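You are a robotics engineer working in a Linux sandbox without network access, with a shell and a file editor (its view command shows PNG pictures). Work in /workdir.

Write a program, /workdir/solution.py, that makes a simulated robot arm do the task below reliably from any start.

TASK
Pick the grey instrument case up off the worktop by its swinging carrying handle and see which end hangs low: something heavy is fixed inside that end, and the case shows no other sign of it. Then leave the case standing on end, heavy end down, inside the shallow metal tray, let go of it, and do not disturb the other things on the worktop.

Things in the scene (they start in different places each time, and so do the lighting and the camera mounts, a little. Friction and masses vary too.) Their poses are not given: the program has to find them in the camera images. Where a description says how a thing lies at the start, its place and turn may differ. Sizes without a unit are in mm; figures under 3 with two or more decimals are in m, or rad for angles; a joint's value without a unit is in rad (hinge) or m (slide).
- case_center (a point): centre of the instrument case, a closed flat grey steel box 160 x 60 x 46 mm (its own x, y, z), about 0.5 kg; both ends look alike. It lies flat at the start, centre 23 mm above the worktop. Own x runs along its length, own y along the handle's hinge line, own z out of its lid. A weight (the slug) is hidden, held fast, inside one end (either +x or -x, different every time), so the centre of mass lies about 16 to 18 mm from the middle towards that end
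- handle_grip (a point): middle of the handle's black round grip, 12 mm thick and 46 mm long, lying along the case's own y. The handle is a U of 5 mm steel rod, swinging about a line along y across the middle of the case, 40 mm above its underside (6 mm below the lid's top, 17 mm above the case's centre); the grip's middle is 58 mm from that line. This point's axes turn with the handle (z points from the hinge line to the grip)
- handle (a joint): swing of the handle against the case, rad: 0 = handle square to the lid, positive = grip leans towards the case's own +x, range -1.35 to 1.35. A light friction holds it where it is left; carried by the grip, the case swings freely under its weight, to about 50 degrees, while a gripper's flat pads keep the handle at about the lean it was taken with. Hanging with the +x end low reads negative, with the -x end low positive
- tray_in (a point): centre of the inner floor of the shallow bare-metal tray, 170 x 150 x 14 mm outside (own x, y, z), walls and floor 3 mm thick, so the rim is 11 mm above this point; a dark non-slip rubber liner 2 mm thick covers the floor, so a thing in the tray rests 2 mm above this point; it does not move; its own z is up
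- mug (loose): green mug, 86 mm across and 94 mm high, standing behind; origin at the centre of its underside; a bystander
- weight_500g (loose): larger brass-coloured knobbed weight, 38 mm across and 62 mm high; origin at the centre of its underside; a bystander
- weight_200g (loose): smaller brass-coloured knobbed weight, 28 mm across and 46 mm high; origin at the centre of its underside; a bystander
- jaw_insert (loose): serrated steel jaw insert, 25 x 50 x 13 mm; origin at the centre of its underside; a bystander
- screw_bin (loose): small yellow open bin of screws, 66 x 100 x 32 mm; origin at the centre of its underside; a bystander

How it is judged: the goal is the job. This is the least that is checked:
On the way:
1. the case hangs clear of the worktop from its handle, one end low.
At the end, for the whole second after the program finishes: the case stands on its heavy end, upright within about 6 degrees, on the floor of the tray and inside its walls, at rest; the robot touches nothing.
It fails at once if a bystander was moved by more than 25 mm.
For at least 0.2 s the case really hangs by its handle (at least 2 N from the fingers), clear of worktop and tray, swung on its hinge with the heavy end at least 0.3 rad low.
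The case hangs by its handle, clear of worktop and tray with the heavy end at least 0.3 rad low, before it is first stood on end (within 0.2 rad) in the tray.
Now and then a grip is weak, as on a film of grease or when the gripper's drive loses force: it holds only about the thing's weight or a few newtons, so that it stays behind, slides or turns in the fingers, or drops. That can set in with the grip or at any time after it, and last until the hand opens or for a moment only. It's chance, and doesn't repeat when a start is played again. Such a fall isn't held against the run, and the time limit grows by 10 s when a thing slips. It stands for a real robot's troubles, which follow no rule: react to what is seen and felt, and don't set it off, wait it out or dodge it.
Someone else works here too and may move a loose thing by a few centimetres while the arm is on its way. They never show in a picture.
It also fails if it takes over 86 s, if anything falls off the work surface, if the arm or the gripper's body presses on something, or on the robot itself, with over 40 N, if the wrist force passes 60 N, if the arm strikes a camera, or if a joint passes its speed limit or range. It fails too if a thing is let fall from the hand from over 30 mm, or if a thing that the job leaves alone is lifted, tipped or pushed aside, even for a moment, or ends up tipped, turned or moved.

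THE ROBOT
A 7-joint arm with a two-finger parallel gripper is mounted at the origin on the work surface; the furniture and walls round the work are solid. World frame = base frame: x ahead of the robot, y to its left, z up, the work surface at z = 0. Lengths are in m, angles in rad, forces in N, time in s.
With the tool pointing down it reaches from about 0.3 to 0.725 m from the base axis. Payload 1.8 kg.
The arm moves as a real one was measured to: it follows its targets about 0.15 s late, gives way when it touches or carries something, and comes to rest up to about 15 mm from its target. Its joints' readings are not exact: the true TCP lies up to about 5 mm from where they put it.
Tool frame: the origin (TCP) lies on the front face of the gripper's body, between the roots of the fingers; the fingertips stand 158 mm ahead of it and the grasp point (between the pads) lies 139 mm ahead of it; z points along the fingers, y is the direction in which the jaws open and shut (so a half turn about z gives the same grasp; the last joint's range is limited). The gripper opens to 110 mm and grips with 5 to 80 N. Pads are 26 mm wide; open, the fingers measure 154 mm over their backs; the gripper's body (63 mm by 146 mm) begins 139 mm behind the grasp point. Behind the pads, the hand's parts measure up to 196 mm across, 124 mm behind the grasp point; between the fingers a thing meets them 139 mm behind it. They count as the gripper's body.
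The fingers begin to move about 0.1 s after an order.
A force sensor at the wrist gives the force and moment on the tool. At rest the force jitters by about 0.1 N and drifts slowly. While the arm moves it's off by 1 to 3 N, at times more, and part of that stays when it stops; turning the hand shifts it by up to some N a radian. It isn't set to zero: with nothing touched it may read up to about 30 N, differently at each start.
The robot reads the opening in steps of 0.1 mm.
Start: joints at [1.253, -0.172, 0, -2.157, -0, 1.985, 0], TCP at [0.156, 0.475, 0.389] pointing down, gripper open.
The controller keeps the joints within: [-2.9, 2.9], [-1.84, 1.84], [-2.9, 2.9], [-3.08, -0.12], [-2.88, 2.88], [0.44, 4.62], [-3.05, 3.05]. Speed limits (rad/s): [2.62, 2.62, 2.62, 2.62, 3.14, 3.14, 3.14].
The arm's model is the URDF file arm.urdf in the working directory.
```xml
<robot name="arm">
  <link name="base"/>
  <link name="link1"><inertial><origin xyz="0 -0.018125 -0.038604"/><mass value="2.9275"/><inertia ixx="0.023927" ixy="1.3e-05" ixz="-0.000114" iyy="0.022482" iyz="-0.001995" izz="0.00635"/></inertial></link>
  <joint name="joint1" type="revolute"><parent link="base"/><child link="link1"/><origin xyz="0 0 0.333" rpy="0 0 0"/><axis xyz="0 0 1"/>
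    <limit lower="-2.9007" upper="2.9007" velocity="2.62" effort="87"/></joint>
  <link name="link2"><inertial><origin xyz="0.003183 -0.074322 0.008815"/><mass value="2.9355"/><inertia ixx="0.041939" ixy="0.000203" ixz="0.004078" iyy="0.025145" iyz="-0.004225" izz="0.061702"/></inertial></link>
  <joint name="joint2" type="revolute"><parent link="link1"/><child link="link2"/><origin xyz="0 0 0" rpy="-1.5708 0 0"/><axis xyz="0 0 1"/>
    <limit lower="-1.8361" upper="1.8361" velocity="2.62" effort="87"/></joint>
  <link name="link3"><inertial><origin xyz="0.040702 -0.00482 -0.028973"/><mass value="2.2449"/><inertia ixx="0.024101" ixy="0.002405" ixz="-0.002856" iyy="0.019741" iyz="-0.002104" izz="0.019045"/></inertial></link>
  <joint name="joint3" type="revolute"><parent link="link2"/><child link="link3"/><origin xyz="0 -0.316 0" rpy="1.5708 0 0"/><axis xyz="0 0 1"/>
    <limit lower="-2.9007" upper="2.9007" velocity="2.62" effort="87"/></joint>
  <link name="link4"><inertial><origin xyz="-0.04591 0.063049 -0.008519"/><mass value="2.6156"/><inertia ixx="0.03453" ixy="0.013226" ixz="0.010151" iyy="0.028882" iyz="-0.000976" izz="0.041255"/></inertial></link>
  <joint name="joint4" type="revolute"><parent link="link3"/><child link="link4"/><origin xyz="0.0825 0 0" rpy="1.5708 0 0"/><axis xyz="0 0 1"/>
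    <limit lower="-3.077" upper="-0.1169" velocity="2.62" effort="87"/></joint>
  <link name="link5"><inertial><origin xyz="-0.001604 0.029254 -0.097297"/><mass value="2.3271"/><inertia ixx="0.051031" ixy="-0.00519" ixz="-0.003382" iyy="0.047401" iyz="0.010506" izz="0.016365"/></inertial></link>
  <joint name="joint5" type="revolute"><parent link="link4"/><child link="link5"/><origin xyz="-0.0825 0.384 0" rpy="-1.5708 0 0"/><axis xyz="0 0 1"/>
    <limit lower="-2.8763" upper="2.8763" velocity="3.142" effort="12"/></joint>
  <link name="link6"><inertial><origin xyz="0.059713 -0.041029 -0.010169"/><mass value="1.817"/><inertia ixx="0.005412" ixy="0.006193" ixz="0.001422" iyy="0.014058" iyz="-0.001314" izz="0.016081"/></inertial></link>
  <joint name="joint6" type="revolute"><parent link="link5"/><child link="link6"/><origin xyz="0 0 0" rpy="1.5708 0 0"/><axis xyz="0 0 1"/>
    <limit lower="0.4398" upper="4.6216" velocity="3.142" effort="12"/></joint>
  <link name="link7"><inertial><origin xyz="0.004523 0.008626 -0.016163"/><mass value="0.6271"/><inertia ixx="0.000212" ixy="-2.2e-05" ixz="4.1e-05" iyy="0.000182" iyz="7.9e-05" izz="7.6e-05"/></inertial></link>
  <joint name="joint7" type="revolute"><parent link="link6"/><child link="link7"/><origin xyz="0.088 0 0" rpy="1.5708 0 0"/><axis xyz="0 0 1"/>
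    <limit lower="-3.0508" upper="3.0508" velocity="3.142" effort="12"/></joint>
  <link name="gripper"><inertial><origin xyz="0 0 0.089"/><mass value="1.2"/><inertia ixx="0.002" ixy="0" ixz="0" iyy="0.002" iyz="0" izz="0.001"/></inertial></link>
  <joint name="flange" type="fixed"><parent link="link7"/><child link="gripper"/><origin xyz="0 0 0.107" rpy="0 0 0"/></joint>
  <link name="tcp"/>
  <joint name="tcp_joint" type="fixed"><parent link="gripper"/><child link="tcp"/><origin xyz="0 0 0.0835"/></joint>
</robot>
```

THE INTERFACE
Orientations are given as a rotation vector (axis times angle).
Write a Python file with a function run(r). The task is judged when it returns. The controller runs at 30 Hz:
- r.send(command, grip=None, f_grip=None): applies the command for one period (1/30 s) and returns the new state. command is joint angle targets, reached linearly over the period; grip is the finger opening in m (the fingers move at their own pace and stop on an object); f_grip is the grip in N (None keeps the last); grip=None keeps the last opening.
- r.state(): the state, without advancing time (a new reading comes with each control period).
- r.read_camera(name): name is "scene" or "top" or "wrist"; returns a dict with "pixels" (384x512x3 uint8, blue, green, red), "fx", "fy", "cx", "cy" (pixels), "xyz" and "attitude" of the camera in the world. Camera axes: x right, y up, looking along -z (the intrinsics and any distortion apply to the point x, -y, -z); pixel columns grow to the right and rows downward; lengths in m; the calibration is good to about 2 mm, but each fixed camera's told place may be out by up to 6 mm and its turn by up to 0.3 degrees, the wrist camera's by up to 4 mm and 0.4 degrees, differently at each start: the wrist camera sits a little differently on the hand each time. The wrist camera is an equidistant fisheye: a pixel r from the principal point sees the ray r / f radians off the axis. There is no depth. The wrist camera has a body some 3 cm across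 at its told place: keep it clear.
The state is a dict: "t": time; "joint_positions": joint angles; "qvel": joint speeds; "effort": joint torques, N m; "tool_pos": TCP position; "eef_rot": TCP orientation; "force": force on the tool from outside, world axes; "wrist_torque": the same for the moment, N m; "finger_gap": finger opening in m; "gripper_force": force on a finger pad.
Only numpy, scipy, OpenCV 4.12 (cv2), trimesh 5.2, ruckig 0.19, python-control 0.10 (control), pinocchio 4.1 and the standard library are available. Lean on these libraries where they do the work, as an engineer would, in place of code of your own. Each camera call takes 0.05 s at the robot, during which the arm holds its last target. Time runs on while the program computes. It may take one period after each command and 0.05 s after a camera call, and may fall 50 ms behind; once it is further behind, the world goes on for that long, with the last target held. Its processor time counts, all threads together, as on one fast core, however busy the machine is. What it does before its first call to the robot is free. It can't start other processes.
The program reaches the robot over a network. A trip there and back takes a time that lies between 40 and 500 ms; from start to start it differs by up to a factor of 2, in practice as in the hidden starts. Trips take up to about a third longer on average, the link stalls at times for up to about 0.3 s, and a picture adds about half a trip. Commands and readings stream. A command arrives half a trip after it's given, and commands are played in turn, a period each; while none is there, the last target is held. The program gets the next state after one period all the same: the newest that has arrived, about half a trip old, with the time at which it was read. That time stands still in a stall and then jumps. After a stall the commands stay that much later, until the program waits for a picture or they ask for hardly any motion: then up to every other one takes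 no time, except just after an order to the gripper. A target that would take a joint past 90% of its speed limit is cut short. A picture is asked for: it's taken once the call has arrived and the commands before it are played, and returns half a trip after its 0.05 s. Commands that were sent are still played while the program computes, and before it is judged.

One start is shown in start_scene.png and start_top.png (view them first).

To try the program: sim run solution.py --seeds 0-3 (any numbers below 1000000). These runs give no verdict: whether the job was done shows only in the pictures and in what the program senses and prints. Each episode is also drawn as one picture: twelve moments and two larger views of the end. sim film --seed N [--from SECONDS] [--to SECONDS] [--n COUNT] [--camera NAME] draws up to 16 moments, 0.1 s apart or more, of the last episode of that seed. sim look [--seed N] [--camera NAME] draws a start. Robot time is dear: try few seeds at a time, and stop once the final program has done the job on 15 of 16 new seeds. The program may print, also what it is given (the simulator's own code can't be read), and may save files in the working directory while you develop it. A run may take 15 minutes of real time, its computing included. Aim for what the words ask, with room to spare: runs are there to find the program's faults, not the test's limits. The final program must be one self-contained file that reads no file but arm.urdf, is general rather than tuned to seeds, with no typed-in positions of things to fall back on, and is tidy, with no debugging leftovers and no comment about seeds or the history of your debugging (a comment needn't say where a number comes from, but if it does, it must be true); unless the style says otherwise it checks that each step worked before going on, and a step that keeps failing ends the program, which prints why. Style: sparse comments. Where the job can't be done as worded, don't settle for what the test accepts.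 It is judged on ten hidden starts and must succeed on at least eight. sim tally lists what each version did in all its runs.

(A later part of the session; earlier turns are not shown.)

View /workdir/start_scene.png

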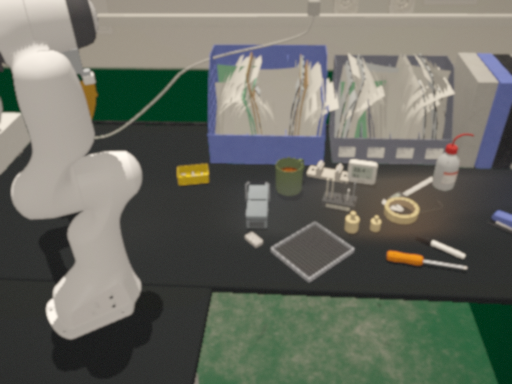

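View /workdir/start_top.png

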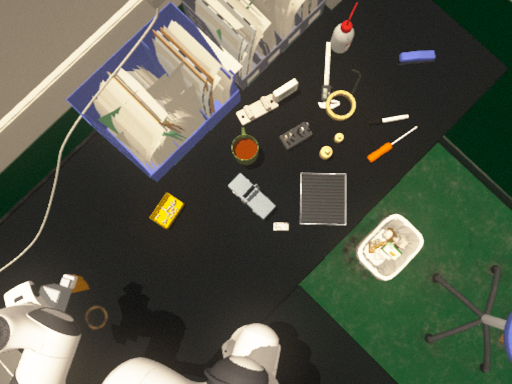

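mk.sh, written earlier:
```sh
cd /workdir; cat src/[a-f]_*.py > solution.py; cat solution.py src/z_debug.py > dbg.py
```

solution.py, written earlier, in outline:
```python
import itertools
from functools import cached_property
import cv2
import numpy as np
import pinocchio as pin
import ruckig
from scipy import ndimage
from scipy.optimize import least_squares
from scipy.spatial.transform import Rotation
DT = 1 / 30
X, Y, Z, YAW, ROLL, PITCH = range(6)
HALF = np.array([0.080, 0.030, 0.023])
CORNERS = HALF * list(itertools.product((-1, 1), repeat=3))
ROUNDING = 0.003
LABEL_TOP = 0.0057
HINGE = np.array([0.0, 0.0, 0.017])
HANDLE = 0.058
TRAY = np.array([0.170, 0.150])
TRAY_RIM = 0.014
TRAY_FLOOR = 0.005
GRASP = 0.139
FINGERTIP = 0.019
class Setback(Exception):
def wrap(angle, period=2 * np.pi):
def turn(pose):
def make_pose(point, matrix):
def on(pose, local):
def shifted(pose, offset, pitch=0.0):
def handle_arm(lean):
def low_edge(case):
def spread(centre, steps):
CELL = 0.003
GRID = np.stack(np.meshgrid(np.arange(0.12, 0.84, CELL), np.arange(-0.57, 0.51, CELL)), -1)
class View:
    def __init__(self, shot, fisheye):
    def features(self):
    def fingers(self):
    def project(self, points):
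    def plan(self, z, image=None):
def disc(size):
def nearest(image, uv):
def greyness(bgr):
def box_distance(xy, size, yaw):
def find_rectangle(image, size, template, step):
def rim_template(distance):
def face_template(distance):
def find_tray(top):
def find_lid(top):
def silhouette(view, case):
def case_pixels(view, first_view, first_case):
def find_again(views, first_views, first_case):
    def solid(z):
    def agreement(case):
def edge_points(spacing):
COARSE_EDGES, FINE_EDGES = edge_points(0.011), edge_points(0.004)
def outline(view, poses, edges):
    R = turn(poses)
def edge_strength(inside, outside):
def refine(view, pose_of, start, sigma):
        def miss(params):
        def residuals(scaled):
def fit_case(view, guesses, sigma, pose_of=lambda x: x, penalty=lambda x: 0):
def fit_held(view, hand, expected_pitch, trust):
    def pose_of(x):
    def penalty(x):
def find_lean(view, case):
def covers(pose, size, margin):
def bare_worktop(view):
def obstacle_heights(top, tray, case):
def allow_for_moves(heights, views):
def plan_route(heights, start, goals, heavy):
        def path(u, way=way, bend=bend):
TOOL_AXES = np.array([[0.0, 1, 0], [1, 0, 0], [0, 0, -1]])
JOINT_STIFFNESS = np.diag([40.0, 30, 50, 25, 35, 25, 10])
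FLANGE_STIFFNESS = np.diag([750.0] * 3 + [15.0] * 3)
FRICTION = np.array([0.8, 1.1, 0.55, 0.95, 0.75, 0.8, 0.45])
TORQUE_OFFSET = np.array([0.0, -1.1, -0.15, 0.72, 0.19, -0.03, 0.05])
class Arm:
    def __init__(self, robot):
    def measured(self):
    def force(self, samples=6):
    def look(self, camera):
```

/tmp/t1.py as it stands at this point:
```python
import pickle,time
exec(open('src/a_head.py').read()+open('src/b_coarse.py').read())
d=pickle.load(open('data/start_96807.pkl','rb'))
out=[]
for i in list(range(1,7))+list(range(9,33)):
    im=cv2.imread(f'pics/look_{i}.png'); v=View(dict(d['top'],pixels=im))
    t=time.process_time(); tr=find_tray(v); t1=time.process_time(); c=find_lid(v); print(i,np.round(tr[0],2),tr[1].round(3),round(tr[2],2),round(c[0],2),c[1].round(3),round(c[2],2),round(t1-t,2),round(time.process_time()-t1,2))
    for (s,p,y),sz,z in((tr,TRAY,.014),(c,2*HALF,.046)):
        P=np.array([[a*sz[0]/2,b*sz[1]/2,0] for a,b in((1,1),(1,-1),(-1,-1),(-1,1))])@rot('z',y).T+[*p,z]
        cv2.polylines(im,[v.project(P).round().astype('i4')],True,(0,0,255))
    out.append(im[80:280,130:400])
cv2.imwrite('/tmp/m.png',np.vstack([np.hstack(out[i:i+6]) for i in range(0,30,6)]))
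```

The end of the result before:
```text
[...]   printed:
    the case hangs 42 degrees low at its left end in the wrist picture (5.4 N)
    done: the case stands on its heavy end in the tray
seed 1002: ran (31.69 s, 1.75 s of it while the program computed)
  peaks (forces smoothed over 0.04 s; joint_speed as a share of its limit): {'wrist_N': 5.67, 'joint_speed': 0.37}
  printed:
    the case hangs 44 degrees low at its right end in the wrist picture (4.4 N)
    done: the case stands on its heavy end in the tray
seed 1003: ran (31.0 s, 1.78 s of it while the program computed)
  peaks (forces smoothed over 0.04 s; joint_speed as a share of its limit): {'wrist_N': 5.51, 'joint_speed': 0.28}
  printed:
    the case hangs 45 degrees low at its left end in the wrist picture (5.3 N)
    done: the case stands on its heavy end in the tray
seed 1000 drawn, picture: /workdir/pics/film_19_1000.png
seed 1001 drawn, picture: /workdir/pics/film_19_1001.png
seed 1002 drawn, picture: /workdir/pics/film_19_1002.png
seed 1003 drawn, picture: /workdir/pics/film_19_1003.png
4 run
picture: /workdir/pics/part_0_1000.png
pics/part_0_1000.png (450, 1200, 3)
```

```bash
cd /workdir; cat > /tmp/chk.py <<'E'
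import sys,subprocess,cv2,numpy as np
out=[]
for s in range(int(sys.argv[1]),int(sys.argv[2])+1):
    f=subprocess.run(f'sim film --seed {s} --n 2 --camera top',shell=True,capture_output=True,text=True).stdout.split()[-1]
    im=cv2.imread(f);a,b=im[:,:600],im[:,600:];r=[x[80:320,150:470].copy() for x in(a,b,cv2.convertScaleAbs(cv2.absdiff(a,b),alpha=4))]
    r[1][:16,:100]=b[:16,:100];cv2.putText(r[0],str(s),(3,230),0,.6,(0,255,0));out.append(cv2.convertScaleAbs(np.hstack(r),alpha=1.4))
cv2.imwrite('/tmp/m.png',np.vstack([np.hstack(out[i:i+2]) for i in range(0,len(out),2)]))
E
python3 /tmp/chk.py 1000 1003
```

View /tmp/m.png

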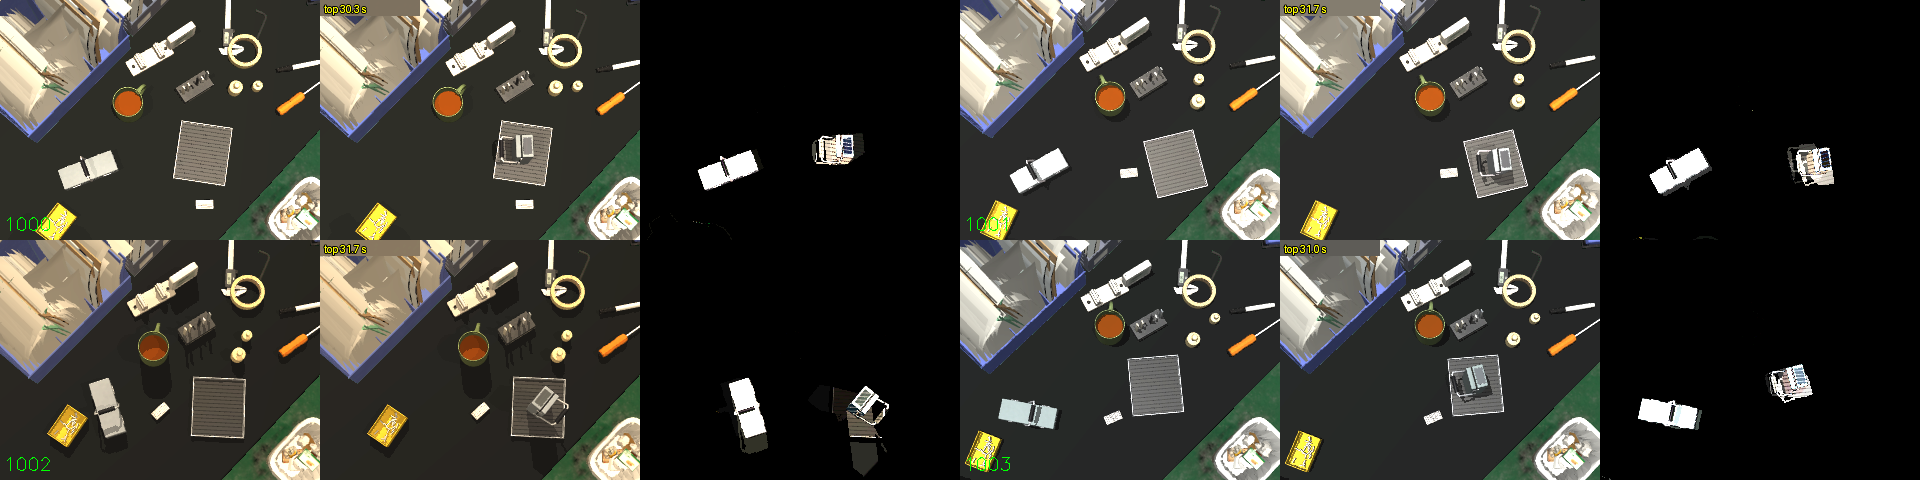

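```bash
cd /workdir; sim run solution.py --seeds 1004-1009; python3 /tmp/chk.py 1004 1009
```

View /tmp/m.png

```text
seed 1004: ran (30.84 s, 1.96 s of it while the program computed)
  peaks (forces smoothed over 0.04 s; joint_speed as a share of its limit): {'wrist_N': 5.91, 'joint_speed': 0.31}
  printed:
    the case hangs 45 degrees low at its left end in the wrist picture (5.2 N)
    done: the case stands on its heavy end in the tray
seed 1005: ran (31.53 s, 1.92 s of it while the program computed)
  peaks (forces smoothed over 0.04 s; joint_speed as a share of its limit): {'wrist_N': 6.1, 'joint_speed': 0.29}
  printed:
    the case hangs 42 degrees low at its left end in the wrist picture (5.6 N)
    done: the case stands on its heavy end in the tray
seed 1006: ran (32.49 s, 1.93 s of it while the program computed)
  peaks (forces smoothed over 0.04 s; joint_speed as a share of its limit): {'wrist_N': 7.09, 'joint_speed': 0.29}
  printed:
    the case hangs 42 degrees low at its left end in the wrist picture (5.4 N)
    done: the case stands on its heavy end in the tray
seed 1007: ran (32.07 s, 1.8 s of it while the program computed)
  peaks (forces smoothed over 0.04 s; joint_speed as a share of its limit): {'wrist_N': 6.1, 'joint_speed': 0.39}
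  printed:
    the case hangs 42 degrees low at its right end in the wrist picture (5.9 N)
    done: the case stands on its heavy end in the tray
seed 1008: ran (32.8 s, 1.74 s of it while the program computed)
  peaks (forces smoothed over 0.04 s; joint_speed as a share of its limit): {'wrist_N': 5.63, 'joint_speed': 0.44}
  printed:
    the case hangs 45 degrees low at its left end in the wrist picture (5.4 N)
    done: the case stands on its heavy end in the tray
seed 1009: ran (32.32 s, 1.86 s of it while the program computed)
  peaks (forces smoothed over 0.04 s; joint_speed as a share of its limit): {'wrist_N': 5.98, 'joint_speed': 0.3}
  printed:
    the case hangs 41 degrees low at its left end in the wrist picture (5.5 N)
    done: the case stands on its heavy end in the tray
seed 1004 drawn, picture: /workdir/pics/film_25_1004.png
seed 1005 drawn, picture: /workdir/pics/film_25_1005.png
seed 1006 drawn, picture: /workdir/pics/film_25_1006.png
seed 1007 drawn, picture: /workdir/pics/film_25_1007.png
seed 1008 drawn, picture: /workdir/pics/film_25_1008.png
seed 1009 drawn, picture: /workdir/pics/film_25_1009.png
6 run
```

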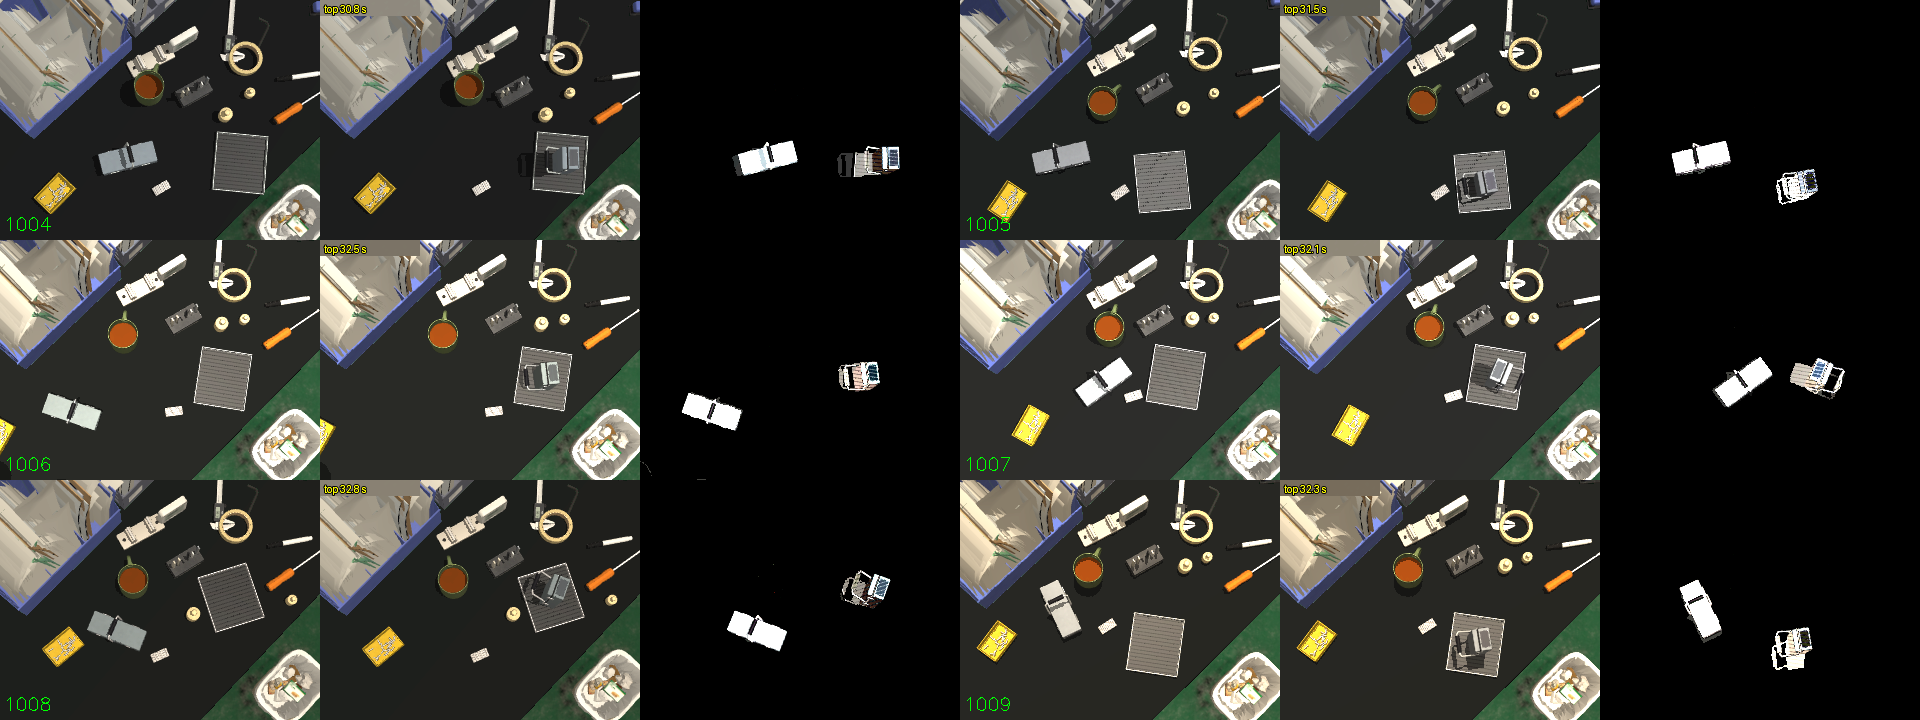

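```bash
cd /workdir; sim run solution.py --seeds 1010-1015; python3 /tmp/chk.py 1010 1015
```

View /tmp/m.png

```text
seed 1010: ran (32.08 s, 1.8 s of it while the program computed)
  peaks (forces smoothed over 0.04 s; joint_speed as a share of its limit): {'wrist_N': 5.5, 'joint_speed': 0.37}
  printed:
    the case hangs 44 degrees low at its right end in the wrist picture (5.0 N)
    done: the case stands on its heavy end in the tray
seed 1011: ran (30.62 s, 1.77 s of it while the program computed)
  peaks (forces smoothed over 0.04 s; joint_speed as a share of its limit): {'wrist_N': 5.53, 'joint_speed': 0.3}
  printed:
    the case hangs 46 degrees low at its left end in the wrist picture (5.2 N)
    done: the case stands on its heavy end in the tray
seed 1012: ran (30.64 s, 1.72 s of it while the program computed)
  peaks (forces smoothed over 0.04 s; joint_speed as a share of its limit): {'wrist_N': 5.79, 'joint_speed': 0.28}
  printed:
    the case hangs 43 degrees low at its left end in the wrist picture (5.7 N)
    done: the case stands on its heavy end in the tray
seed 1013: ran (30.71 s, 1.75 s of it while the program computed)
  peaks (forces smoothed over 0.04 s; joint_speed as a share of its limit): {'wrist_N': 5.88, 'joint_speed': 0.39}
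  printed:
    the case hangs 42 degrees low at its right end in the wrist picture (5.9 N)
    done: the case stands on its heavy end in the tray
seed 1014: ran (32.37 s, 1.74 s of it while the program computed)
  peaks (forces smoothed over 0.04 s; joint_speed as a share of its limit): {'wrist_N': 6.05, 'joint_speed': 0.39}
  printed:
    the case hangs 42 degrees low at its right end in the wrist picture (5.7 N)
    done: the case stands on its heavy end in the tray
seed 1015: ran (30.95 s, 1.57 s of it while the program computed)
  peaks (forces smoothed over 0.04 s; joint_speed as a share of its limit): {'wrist_N': 6.09, 'joint_speed': 0.31}
  printed:
    the case hangs 42 degrees low at its left end in the wrist picture (5.8 N)
    done: the case stands on its heavy end in the tray
seed 1010 drawn, picture: /workdir/pics/film_31_1010.png
seed 1011 drawn, picture: /workdir/pics/film_31_1011.png
seed 1012 drawn, picture: /workdir/pics/film_31_1012.png
seed 1013 drawn, picture: /workdir/pics/film_31_1013.png
seed 1014 drawn, picture: /workdir/pics/film_31_1014.png
seed 1015 drawn, picture: /workdir/pics/film_31_1015.png
6 run
```

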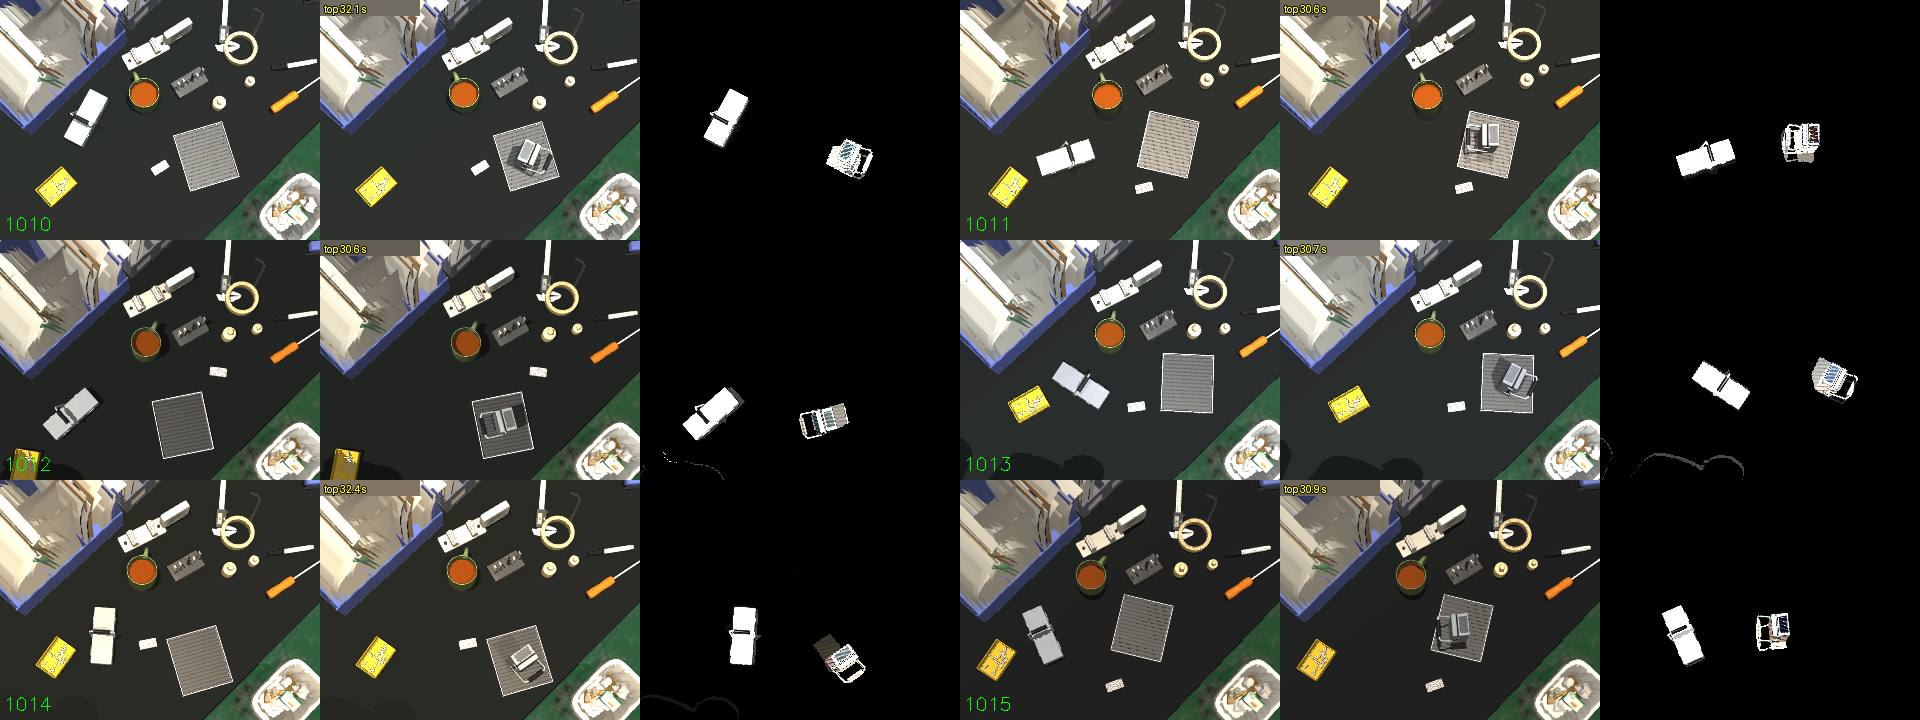

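```bash
cd /workdir; sed -i 's/for s in range(int(sys.argv\[1\]),int(sys.argv\[2\])+1)/for s in sys.argv[1:]/' /tmp/chk.py; python3 /tmp/chk.py 5 7 8 12 20 25; sim tally; mkdir -p dev; mv probe*.py dbg.py inj* show.py mk.sh src data dev/; rm -rf __pycache__; ls; grep -n -i -E "seed|debug|pickle|open\(" solution.py; grep -n "#" solution.py
```

View /tmp/m.png

```text
version 1, probe0.py: 1 runs, on seeds 5; peak wrist force 0 N, highest fall 0 mm, largest shift of a thing to be left alone 0 mm
version 2, probe1.py: 1 runs, on seeds 3; peak wrist force 7 N, highest fall 0 mm, largest shift of a thing to be left alone 341 mm
version 3, dbg.py: 1 runs, on seeds 11; peak wrist force 6 N, highest fall 0 mm, largest shift of a thing to be left alone 122 mm
version 4, dbg.py: 6 runs, on seeds 3-6,10-11; peak wrist force 6 N, highest fall 0 mm, largest shift of a thing to be left alone 394 mm
version 5, inj_5.py: 1 runs, on seeds 5; peak wrist force 6 N, highest fall 39 mm, largest shift of a thing to be left alone 391 mm
version 6, inj_7.py: 1 runs, on seeds 7; peak wrist force 6 N, highest fall 41 mm, largest shift of a thing to be left alone 415 mm
version 7, inj_8.py: 1 runs, on seeds 8; peak wrist force 6 N, highest fall 0 mm, largest shift of a thing to be left alone 412 mm
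version 8, inj_20.py: 1 runs, on seeds 20; peak wrist force 6 N, highest fall 26 mm, largest shift of a thing to be left alone 427 mm
version 9, inj_12.py: 1 runs, on seeds 12; peak wrist force 6 N, highest fall 29 mm, largest shift of a thing to be left alone 424 mm
version 10, inj_25.py: 1 runs, on seeds 25; peak wrist force 6 N, highest fall 0 mm, largest shift of a thing to be left alone 265 mm
version 11, solution.py as it stands: 16 runs, on seeds 1000-1015; peak wrist force 7 N, highest fall 0 mm, largest shift of a thing to be left alone 446 mm
arm.urdf
dev
pics
solution.py
start_scene.png
start_top.png
77:# ---------------------------------------------------------------- pictures
195:    changed[difference.mean(2) < -0.03] *= 0.5  # may be only its shadow
222:# ---------------------------------------------------------------- outline of the case in the wrist picture
232:    # The top of the dark label on each end looks like one more stretch of outline.
340:# ---------------------------------------------------------------- way to the tray
370:            heights[blob] = 0.001  # the floor beyond the worktop: nothing to clear, but no place to fall
385:    # The hanging case is a wedge, lowest 30 mm from the hinge; if it falls, it lies down towards its light end.
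409:# ---------------------------------------------------------------- arm
412:# Stiffness and friction were fitted to logged joint torques.
540:# ---------------------------------------------------------------- the job
615:            # Closing the jaws above the hinge swings a leaning handle upright.
682:        # The hand will lean over the heavy end: sideways and a little towards the base suits the arm.
```

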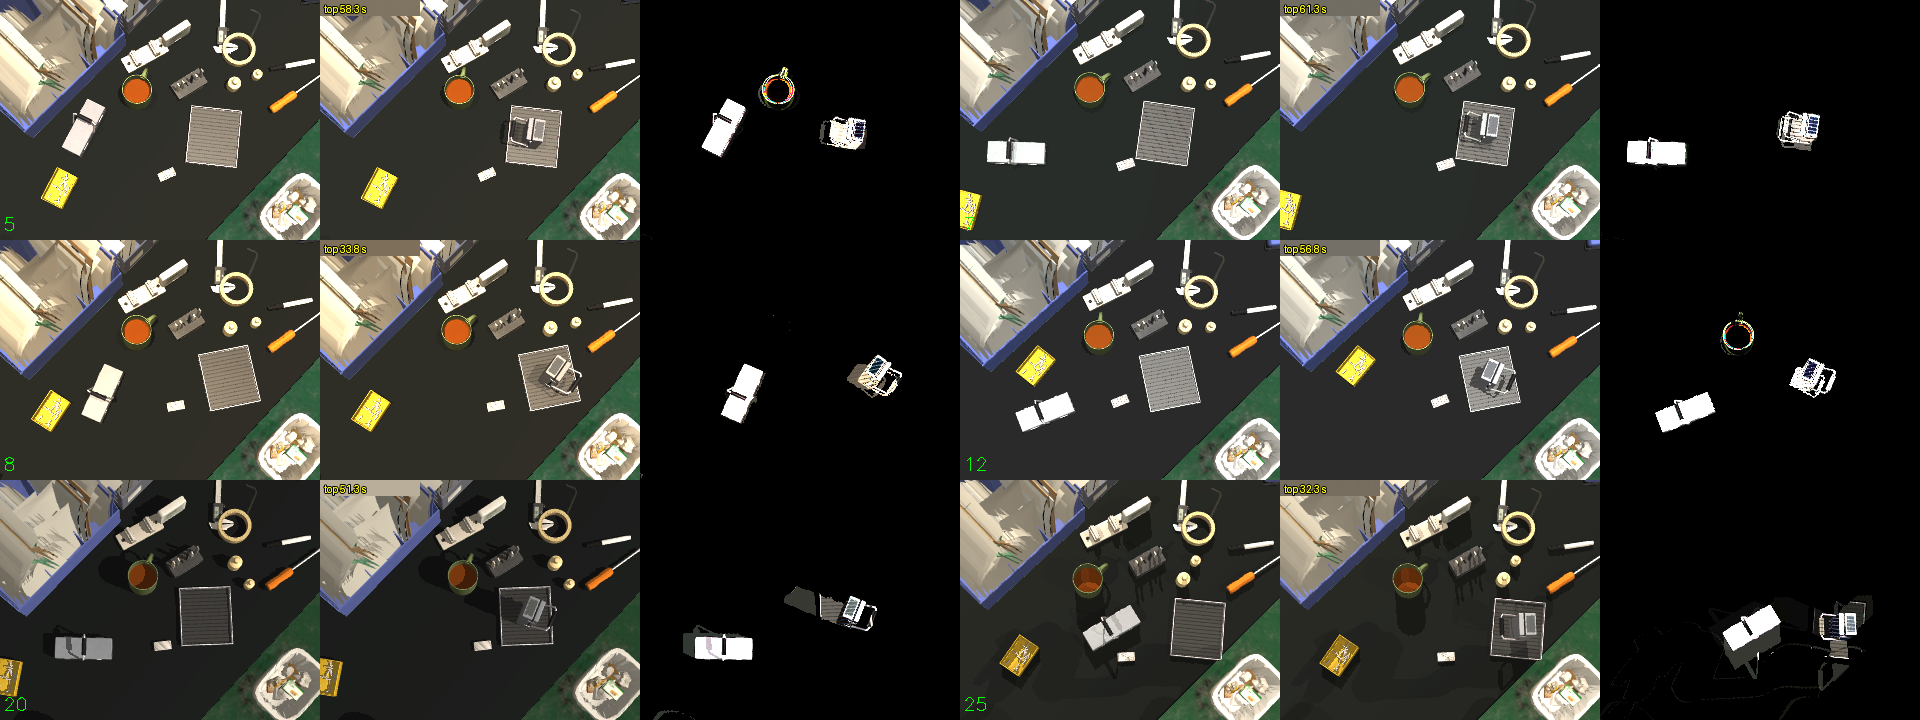

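```bash
cd /workdir; cat > /tmp/t7.py <<'E'
import sys,subprocess,cv2,numpy as np,pickle
sys.dont_write_bytecode=True; sys.path.insert(0,'.')
from solution import *
for n in (482,46381):
    sh=pickle.load(open(f'dev/data/r{n}.pkl','rb'))['shots']
    for i in range(len(sh)):
        if sh[i][0]=='scene':
            p=View(sh[i-1][1],False).plan(.08);m=(p[...,2]>1.8*p[...,1])&(p[...,2]>110)&(np.linalg.norm(GRID-[.66,0],axis=-1)<.08)
            print(n,'t %.1f mug'%sh[i][3],(GRID[m].mean(0)*1e3).round(1))
acc={}
for cam in('top','scene'):
    for s in range(1000,1016):
        f=subprocess.run(f'sim film --seed {s} --n 2 --camera {cam}',shell=True,capture_output=True,text=True).stdout.split()[-1]
        im=cv2.imread(f);acc[cam]=np.maximum(acc.get(cam,0),cv2.convertScaleAbs(cv2.absdiff(im[:,:600],im[:,600:]),alpha=4))
    acc[cam]=np.hstack([im[:,:600],acc[cam]])
cv2.imwrite('/tmp/m.png',np.vstack(list(acc.values())))
E
python3 /tmp/t7.py
```

View /tmp/m.png

```text
482 t 0.4 mug [652.6   3.5]
482 t 17.4 mug [652.1  -3.1]
482 t 56.4 mug [652.1  -3.1]
46381 t 0.4 mug [634.5   2.3]
46381 t 26.7 mug [634.8   3.9]
46381 t 55.1 mug [633.5   5.6]
```

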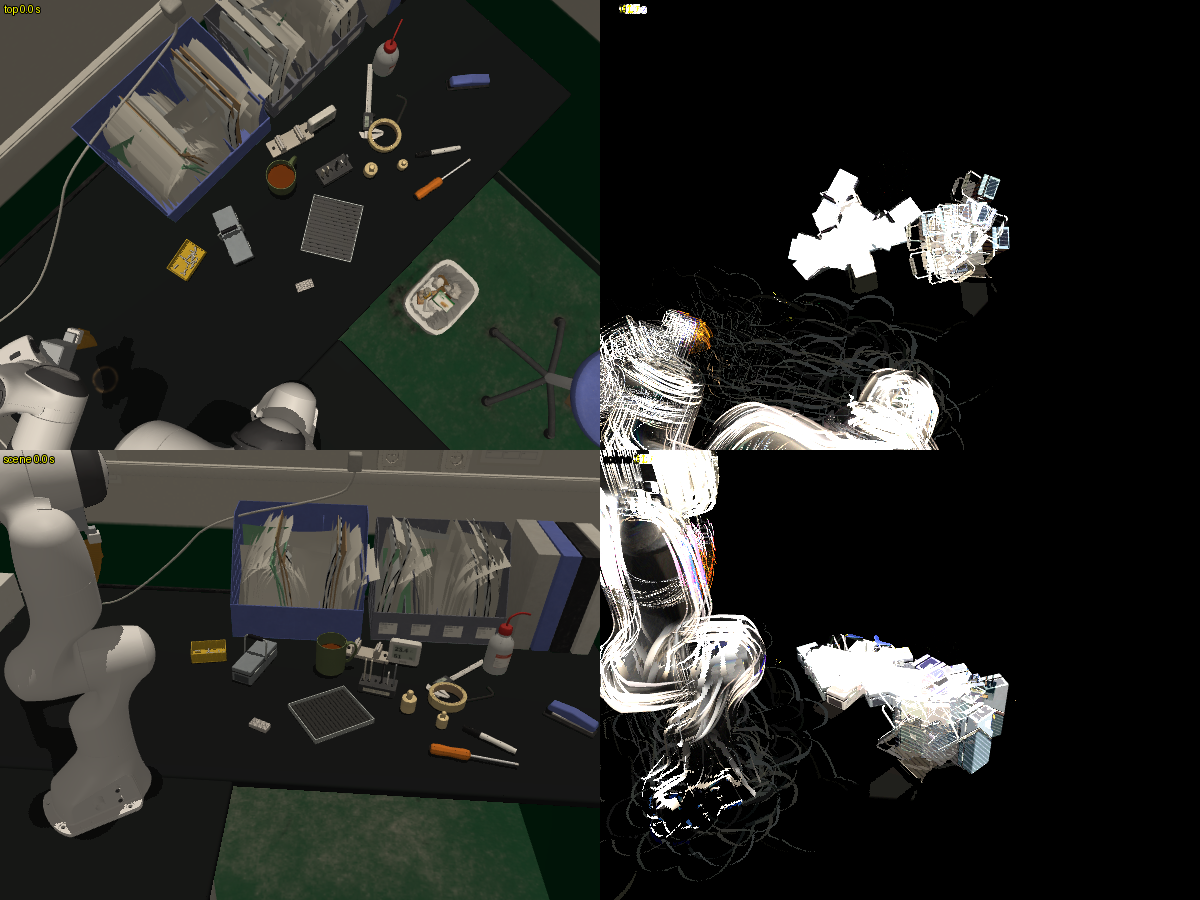

